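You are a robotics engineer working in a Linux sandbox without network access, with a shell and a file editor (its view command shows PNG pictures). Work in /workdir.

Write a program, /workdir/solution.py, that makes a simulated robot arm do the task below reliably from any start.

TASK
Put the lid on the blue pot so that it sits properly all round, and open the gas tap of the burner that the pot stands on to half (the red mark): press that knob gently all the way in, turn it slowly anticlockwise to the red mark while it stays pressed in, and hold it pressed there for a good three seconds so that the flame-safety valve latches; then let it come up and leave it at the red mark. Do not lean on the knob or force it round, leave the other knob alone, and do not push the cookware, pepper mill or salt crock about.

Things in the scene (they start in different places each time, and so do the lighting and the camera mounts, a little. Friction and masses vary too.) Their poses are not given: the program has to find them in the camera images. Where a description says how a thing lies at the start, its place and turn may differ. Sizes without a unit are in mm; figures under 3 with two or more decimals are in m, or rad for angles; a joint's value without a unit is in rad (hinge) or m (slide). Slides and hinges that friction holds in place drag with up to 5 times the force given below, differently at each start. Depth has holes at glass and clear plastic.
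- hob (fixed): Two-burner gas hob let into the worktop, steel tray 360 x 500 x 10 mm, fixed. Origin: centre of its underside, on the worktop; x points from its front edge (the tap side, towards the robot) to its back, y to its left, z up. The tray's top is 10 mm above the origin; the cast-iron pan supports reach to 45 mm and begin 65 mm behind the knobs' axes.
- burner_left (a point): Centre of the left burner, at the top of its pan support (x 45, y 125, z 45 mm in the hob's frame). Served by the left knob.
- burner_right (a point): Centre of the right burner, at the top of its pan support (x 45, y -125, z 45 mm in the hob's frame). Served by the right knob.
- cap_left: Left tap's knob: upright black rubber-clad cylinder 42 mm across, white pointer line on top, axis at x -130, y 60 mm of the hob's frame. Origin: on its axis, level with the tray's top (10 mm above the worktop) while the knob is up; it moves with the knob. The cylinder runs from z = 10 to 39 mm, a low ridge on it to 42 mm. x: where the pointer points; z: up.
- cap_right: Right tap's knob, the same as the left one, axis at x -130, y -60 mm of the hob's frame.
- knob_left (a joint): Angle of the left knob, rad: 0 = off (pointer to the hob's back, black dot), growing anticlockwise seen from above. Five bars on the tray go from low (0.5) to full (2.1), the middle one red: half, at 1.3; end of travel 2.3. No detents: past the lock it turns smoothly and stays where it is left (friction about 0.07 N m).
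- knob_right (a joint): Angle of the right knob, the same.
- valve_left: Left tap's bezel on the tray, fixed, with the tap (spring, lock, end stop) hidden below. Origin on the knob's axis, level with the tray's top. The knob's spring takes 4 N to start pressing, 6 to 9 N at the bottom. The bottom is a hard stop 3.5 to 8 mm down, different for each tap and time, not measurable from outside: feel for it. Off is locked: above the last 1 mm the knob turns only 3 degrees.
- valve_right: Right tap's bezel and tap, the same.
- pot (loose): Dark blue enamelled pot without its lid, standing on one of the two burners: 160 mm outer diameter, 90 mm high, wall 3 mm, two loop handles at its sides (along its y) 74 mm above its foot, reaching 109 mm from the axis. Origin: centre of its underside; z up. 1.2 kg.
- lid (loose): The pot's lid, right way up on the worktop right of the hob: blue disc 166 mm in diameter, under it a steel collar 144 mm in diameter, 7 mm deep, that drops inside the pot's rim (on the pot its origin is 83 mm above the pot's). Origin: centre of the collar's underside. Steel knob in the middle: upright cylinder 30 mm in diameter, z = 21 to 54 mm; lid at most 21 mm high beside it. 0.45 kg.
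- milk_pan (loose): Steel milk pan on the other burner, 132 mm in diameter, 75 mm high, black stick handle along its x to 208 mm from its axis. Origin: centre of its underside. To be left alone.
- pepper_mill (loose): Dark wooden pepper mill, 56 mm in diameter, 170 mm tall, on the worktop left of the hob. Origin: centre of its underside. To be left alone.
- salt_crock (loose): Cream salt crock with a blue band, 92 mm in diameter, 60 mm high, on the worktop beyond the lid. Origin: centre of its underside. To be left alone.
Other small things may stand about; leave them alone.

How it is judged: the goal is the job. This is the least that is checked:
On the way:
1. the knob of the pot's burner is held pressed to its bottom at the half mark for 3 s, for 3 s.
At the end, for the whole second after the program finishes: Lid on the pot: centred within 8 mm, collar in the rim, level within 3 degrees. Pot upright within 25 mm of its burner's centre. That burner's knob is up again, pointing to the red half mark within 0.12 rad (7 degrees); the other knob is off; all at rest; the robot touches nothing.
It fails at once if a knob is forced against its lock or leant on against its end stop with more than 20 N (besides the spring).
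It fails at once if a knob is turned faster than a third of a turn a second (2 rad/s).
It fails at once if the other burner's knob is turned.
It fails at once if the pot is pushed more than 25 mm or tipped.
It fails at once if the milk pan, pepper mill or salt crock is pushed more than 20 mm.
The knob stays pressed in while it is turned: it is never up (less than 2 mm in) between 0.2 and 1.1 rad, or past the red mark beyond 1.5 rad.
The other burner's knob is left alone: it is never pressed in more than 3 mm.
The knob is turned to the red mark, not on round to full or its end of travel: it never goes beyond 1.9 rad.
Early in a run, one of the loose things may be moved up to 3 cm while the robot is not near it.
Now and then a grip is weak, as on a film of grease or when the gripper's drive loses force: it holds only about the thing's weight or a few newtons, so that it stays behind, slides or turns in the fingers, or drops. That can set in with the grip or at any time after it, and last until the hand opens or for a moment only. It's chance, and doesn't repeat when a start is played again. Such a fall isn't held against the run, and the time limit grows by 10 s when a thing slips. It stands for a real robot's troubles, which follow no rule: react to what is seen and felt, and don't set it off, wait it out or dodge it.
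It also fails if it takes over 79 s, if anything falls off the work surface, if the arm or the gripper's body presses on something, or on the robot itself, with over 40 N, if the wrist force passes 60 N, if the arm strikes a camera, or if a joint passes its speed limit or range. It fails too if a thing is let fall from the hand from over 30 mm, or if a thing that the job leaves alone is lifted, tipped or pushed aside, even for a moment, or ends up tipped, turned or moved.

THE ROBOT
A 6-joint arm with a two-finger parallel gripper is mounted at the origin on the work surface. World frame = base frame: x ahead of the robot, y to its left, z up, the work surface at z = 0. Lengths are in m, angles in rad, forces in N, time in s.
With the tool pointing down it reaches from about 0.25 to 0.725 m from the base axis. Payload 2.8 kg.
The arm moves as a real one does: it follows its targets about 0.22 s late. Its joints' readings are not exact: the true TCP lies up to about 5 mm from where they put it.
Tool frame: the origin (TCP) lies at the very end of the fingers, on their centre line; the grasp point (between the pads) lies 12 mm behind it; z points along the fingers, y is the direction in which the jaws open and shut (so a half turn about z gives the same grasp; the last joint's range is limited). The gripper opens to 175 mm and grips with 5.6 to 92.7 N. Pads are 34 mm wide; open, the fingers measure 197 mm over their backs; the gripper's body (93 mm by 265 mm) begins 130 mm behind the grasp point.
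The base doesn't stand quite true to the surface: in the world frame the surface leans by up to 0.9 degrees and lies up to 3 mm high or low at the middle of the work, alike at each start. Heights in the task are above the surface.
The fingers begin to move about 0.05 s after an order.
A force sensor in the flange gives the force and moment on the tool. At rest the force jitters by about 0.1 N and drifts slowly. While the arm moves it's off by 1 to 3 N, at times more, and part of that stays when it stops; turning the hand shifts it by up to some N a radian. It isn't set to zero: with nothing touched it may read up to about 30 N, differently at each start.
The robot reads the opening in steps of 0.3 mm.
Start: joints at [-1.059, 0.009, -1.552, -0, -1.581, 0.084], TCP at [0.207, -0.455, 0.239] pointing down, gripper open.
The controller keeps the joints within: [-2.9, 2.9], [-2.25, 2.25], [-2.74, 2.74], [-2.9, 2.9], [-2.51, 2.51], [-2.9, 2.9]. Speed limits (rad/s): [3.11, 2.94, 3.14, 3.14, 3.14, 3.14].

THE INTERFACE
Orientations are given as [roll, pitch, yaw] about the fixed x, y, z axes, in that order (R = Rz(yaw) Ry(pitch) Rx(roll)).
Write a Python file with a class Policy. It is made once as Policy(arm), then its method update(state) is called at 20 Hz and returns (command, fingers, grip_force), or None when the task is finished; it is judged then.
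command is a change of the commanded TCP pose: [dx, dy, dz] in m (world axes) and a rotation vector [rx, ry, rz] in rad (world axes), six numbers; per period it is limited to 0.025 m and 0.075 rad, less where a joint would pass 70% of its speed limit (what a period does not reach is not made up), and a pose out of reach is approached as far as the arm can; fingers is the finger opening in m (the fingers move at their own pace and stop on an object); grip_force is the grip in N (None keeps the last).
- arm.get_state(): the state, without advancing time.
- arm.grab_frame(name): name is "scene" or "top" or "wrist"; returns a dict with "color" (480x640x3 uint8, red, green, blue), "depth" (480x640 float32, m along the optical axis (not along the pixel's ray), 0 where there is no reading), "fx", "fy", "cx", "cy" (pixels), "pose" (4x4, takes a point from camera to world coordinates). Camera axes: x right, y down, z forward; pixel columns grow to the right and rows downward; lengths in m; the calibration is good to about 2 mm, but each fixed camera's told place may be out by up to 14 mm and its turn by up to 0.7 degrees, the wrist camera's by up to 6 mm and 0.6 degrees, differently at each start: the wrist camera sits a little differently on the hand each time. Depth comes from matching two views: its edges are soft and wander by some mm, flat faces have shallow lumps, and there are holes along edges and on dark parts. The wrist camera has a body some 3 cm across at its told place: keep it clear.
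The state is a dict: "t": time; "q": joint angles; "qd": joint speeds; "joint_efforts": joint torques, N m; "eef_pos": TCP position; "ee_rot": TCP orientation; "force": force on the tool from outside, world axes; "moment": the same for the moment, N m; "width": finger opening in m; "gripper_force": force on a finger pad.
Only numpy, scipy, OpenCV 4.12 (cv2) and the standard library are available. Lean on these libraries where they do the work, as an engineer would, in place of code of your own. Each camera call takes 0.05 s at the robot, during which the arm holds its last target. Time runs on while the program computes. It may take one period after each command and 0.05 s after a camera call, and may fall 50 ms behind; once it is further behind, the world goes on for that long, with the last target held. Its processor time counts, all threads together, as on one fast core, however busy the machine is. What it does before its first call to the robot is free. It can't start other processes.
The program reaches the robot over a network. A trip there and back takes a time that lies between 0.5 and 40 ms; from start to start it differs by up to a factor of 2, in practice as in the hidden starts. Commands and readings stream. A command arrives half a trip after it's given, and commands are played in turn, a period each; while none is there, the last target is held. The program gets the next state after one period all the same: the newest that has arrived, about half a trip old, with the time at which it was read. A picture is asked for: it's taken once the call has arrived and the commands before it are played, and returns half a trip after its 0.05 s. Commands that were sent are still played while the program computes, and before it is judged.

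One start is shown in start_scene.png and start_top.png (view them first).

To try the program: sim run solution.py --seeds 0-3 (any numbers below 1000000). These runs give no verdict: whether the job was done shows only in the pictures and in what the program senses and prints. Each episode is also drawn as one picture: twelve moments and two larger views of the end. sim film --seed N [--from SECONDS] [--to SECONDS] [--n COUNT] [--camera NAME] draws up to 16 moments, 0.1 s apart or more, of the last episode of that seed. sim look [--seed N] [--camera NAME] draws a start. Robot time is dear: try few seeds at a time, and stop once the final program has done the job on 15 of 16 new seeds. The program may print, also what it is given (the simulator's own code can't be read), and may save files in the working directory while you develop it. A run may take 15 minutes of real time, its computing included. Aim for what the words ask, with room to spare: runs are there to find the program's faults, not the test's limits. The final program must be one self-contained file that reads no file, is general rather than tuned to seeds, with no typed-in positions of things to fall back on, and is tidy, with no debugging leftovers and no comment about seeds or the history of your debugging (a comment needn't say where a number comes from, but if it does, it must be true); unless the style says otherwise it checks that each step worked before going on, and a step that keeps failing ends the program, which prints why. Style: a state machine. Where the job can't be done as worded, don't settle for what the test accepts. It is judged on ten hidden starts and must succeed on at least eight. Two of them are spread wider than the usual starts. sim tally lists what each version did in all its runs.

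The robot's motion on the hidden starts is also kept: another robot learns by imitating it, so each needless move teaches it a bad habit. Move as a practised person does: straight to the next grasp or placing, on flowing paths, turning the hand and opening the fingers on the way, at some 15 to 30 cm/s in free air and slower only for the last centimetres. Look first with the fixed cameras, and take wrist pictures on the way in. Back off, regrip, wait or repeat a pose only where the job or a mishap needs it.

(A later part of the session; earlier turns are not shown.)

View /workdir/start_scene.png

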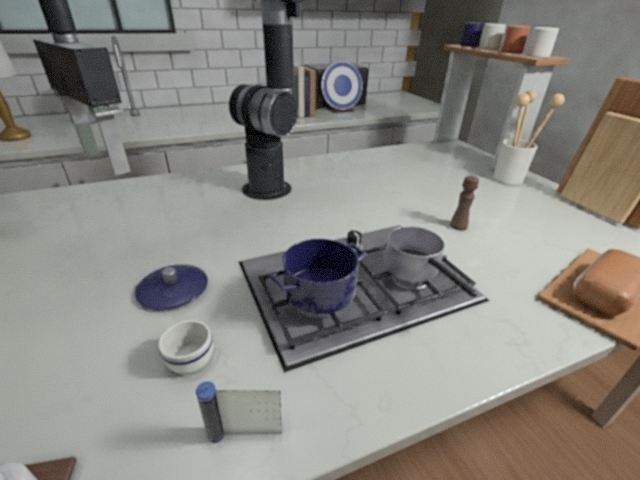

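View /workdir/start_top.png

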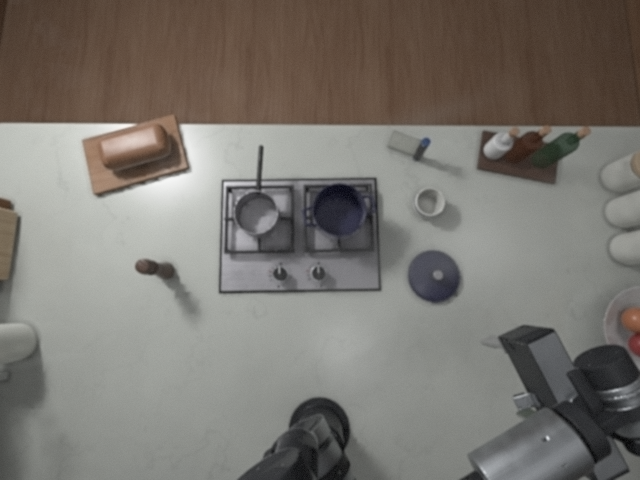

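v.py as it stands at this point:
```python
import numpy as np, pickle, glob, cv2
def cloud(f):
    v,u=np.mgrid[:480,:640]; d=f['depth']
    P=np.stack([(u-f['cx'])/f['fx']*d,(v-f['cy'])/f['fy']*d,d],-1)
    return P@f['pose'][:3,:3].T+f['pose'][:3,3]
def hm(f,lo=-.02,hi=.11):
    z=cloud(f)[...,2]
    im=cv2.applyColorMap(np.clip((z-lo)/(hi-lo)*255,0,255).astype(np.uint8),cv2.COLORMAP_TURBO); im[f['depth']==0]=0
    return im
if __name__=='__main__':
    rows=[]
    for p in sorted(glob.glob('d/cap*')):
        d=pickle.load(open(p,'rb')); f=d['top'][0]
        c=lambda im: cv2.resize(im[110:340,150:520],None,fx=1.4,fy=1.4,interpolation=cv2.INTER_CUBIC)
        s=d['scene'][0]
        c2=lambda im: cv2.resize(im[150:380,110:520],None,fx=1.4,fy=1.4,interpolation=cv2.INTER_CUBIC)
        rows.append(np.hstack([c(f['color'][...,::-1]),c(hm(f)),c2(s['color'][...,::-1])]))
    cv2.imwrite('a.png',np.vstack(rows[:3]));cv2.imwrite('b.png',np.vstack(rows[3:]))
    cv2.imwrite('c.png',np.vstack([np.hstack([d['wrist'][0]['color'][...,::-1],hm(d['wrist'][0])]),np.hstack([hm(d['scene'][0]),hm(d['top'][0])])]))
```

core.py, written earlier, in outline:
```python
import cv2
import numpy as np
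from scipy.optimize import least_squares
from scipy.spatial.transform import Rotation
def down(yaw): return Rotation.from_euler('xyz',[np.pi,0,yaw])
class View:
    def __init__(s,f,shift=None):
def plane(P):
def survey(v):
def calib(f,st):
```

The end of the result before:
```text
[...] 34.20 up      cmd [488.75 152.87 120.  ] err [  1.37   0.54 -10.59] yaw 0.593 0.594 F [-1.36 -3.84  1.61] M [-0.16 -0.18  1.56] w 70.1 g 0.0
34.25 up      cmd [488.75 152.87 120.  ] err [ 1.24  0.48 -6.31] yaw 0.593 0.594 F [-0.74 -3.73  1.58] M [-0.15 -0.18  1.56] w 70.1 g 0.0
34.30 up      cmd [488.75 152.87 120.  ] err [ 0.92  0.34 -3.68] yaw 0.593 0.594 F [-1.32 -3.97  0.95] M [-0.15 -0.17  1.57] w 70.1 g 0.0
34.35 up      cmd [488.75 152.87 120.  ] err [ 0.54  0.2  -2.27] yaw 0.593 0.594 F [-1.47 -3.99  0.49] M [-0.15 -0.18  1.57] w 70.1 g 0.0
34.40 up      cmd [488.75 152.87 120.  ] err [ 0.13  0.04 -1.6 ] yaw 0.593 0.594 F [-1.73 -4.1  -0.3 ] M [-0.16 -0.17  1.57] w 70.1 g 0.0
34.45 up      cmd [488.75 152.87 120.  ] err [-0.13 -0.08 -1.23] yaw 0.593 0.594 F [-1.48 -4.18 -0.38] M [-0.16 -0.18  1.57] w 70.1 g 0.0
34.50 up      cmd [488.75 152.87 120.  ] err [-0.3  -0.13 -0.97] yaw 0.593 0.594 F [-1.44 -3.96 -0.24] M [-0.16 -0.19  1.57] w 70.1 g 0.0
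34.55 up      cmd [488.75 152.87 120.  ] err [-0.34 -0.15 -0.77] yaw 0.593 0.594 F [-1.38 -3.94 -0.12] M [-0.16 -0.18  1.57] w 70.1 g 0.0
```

```bash
cd /workdir; cat > s.py <<'E'
from v import *
import sys
fs=[pickle.load(open(p,'rb')) for p in sorted(glob.glob(sys.argv[1]+'_f*.pkl'))]
ims=[]
for i,f in enumerate(fs):
    im=cv2.resize(f['color'][...,::-1],(256,192),interpolation=cv2.INTER_AREA); cv2.putText(im,'%d %s %.1f'%(i,f['tag'],f['t']),(2,186),0,.5,(0,255,255)); ims.append(im)
while len(ims)%7: ims.append(ims[0]*0)
cv2.imwrite('a.png',np.vstack([np.hstack(ims[i:i+7]) for i in range(0,len(ims),7)]))
if len(sys.argv)>2:
    I=list(map(int,sys.argv[2].split(',')))
    r=[np.vstack([fs[i]['color'][:400,:,::-1],hm(fs[i],float(sys.argv[3]),float(sys.argv[4]))[:400]]) for i in I]
    cv2.imwrite('b.png',np.hstack(r))
E
python3 s.py d/ex_43
```

View /workdir/a.png

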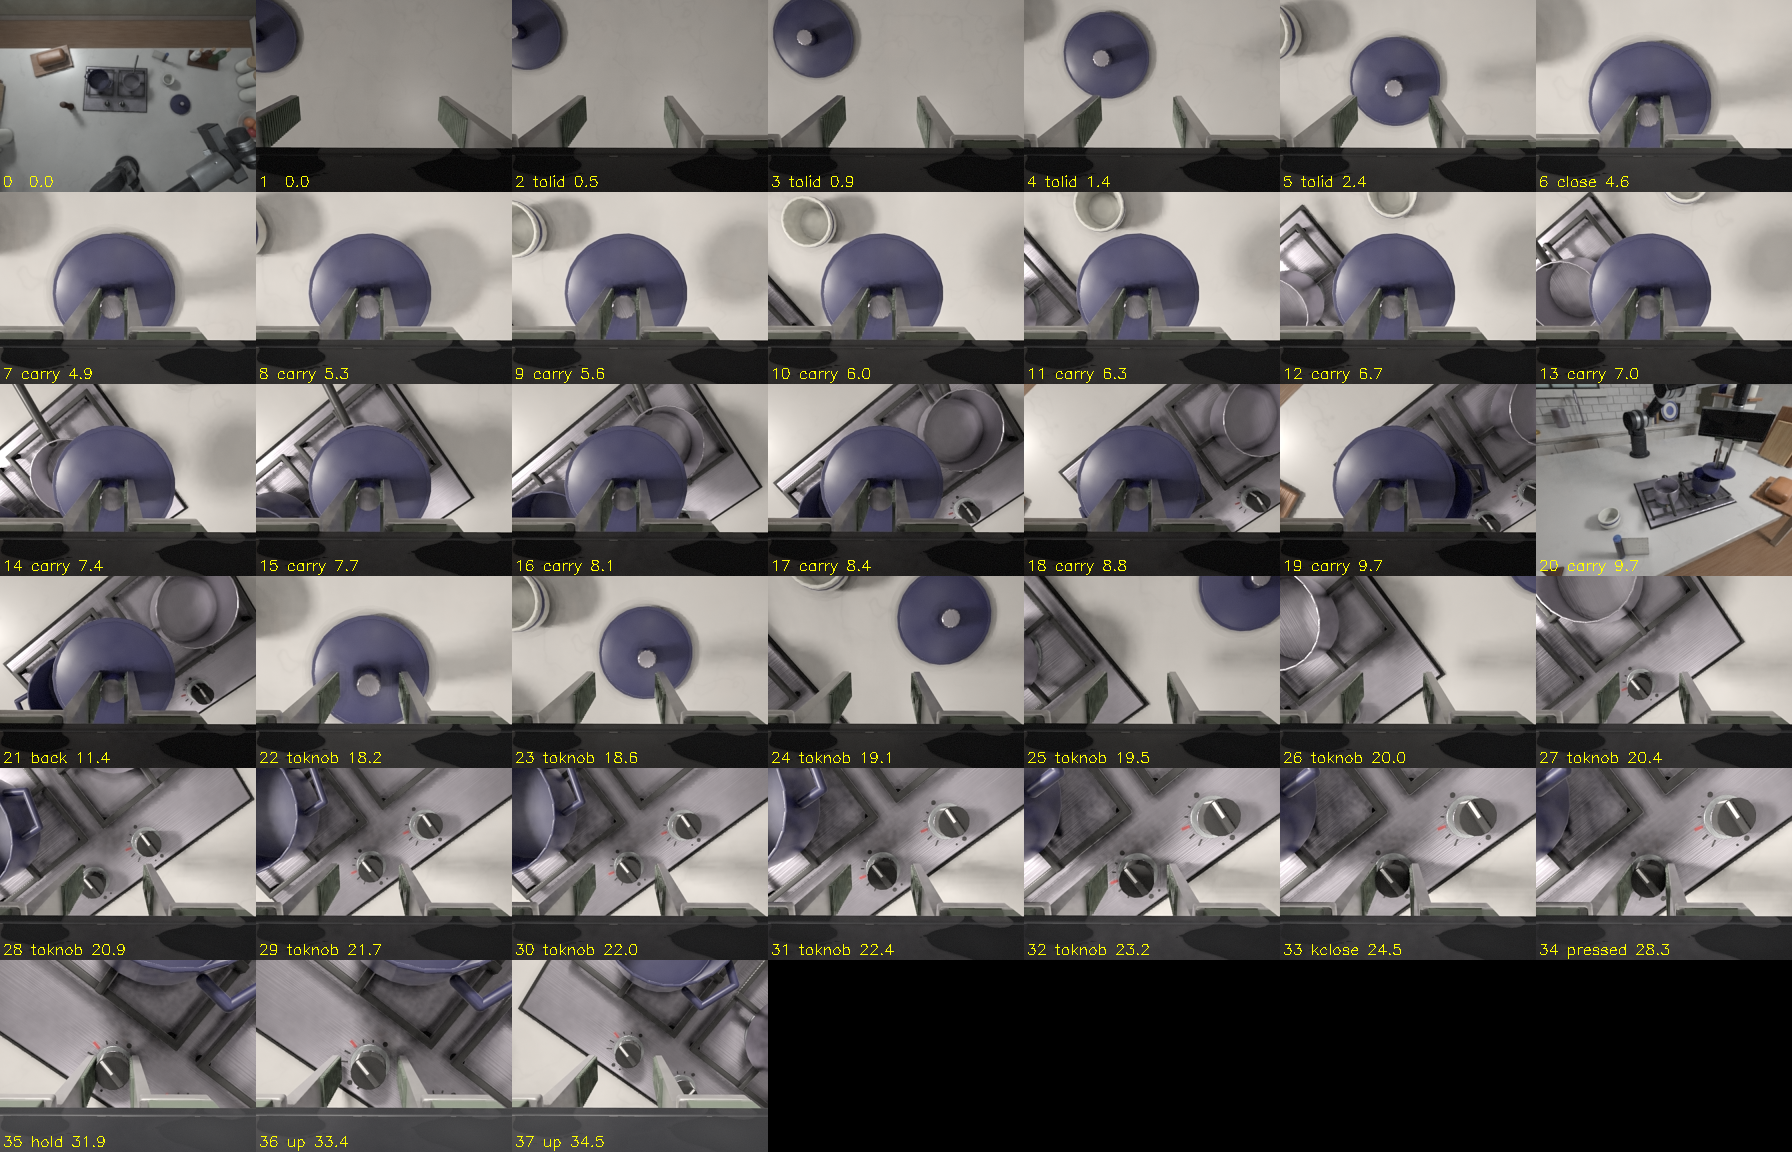

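```bash
cd /workdir; python3 s.py d/ex_43 16,19,29 0.0 0.22; cp b.png c.png; python3 s.py d/ex_43 5,32,35 0 0.06; cat > p.py <<'E'
from core import *
import pickle,glob
np.set_printoptions(precision=1,suppress=True,linewidth=200)
log,sh=pickle.load(open('d/ex_43.pkl','rb'))
fs=[pickle.load(open(p,'rb')) for p in sorted(glob.glob('d/ex_43_f*.pkl'))]
im=np.zeros((900,1000,3),np.uint8)
for i in (3,4,5,23,24):
    v=View(fs[i],sh); P=v.xyz[v.valid]; K=P[(np.linalg.norm(P[:,:2]-[.485,-.434],axis=1)<.025)&(P[:,2]>.04)&(P[:,2]<.07)]
    z=np.median(K[:,2]); c=K[abs(K[:,2]-z)<.002].mean(0); print(i,c*1000)
    if i==4:
        r=np.linalg.norm(P[:,:2]-c[:2],axis=1); m=(r<.1)&(P[:,2]<.07)
        im[(400-P[m,2]*6000).astype(int).clip(0,899),(r[m]*9000).astype(int)]=255
        print([(a,round(float(np.median(P[m&(abs(r-a/1000)<.001),2])*1000),1)) for a in list(range(4,100,6))+[78,80,84]])
for i in (28,29,30,31,32,36,37):
    v=View(fs[i],sh); P=v.xyz[v.valid]; K=P[(np.linalg.norm(P[:,:2]-[.4887,.153],axis=1)<.03)&(P[:,2]>.04)&(P[:,2]<.06)]
    z=np.median(K[:,2]); c=K[abs(K[:,2]-z)<.004].mean(0); print(i,c*1000)
    if i==29:
        r=np.linalg.norm(P[:,:2]-c[:2],axis=1); m=(r<.06)&(P[:,2]<.07)
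        im[(880-P[m,2]*6000).astype(int).clip(0,899),(r[m]*9000).astype(int)]=255
cv2.imwrite('a.png',im)
f=fs[35]; st=f['st']; R=Rotation.from_euler('xyz',st['ee_rot']).as_matrix(); v=View(f,sh); A=(v.xyz[v.valid&(v.depth<.2)]-st['eef_pos'])@R*1000
for y in range(20,100,10): print(y,np.percentile(A[abs(abs(A[:,1])-y)<5,2],[50,99]))
print(np.array([l['q'] for l in log[::40]]).round(2))
E
python3 p.py
```

View /workdir/a.png

View /workdir/b.png

View /workdir/c.png

```text
3 [ 483.1 -436.8   55.2]
4 [ 484.1 -435.6   55.2]
[(4, 55.3), (10, 55.4), (16, 23.9), (22, 22.2), (28, 21.5), (34, 20.8), (40, 20.3), (46, 19.7), (52, 19.1), (58, 18.4), (64, 16.7), (70, 14.9), (76, 13.2), (82, 9.6), (88, 1.8), (94, 1.6), (78, 12.8), (80, 12.3), (84, 3.2)]
5 [ 485.6 -434.4   55.2]
23 [ 485.6 -434.5   55.2]
24 [ 484.1 -432.8   55.3]
28 [488.1 150.5  53.1]
29 [488.7 152.9  53. ]
30 [488.8 152.7  53. ]
31 [488.7 153.   53. ]
32 [488.7 152.5  52.9]
36 [488.7 153.   52.9]
37 [488.9 152.9  53.1]
20 [-167.  -54.]
30 [-162.7  -52.9]
40 [-163.5  -34.8]
50 [-167.7  -29.1]
60 [-167.2  -28.6]
70 [-103.6  -28.5]
80 [-99.2 -28.4]
90 [-100.4  -28.2]
[[-1.1  0.  -1.6  0.  -1.6  0.1]
 [-0.7  0.4 -1.3  0.  -1.4  0. ]
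 [-0.7  0.5 -1.4  0.  -1.2  0. ]
 [-0.4  0.3 -1.3  0.  -1.6  0.3]
 [ 0.3  0.8 -0.6  0.  -1.7  1. ]
 [ 0.2  0.5 -1.   0.  -1.6  0.9]
 [-0.3  0.3 -1.3  0.  -1.6  0.4]
 [-0.7  0.5 -1.4  0.  -1.3  0. ]
 [-0.7  0.5 -1.4 -0.  -1.2  0. ]
 [-0.4  0.2 -1.6 -0.  -1.4  0.3]
 [ 0.4  0.1 -1.7  0.  -1.4  1.1]
 [ 0.4  0.2 -1.8  0.  -1.2  1.1]
 [ 0.4  0.2 -1.8  0.  -1.2  1.1]
 [ 0.4  0.2 -1.8 -0.  -1.1  1.1]
 [ 0.4  0.2 -1.8 -0.  -1.1  0.5]
 [ 0.4  0.2 -1.8 -0.  -1.1 -0.2]
 [ 0.4  0.1 -1.8 -0.  -1.2 -0.2]]
```

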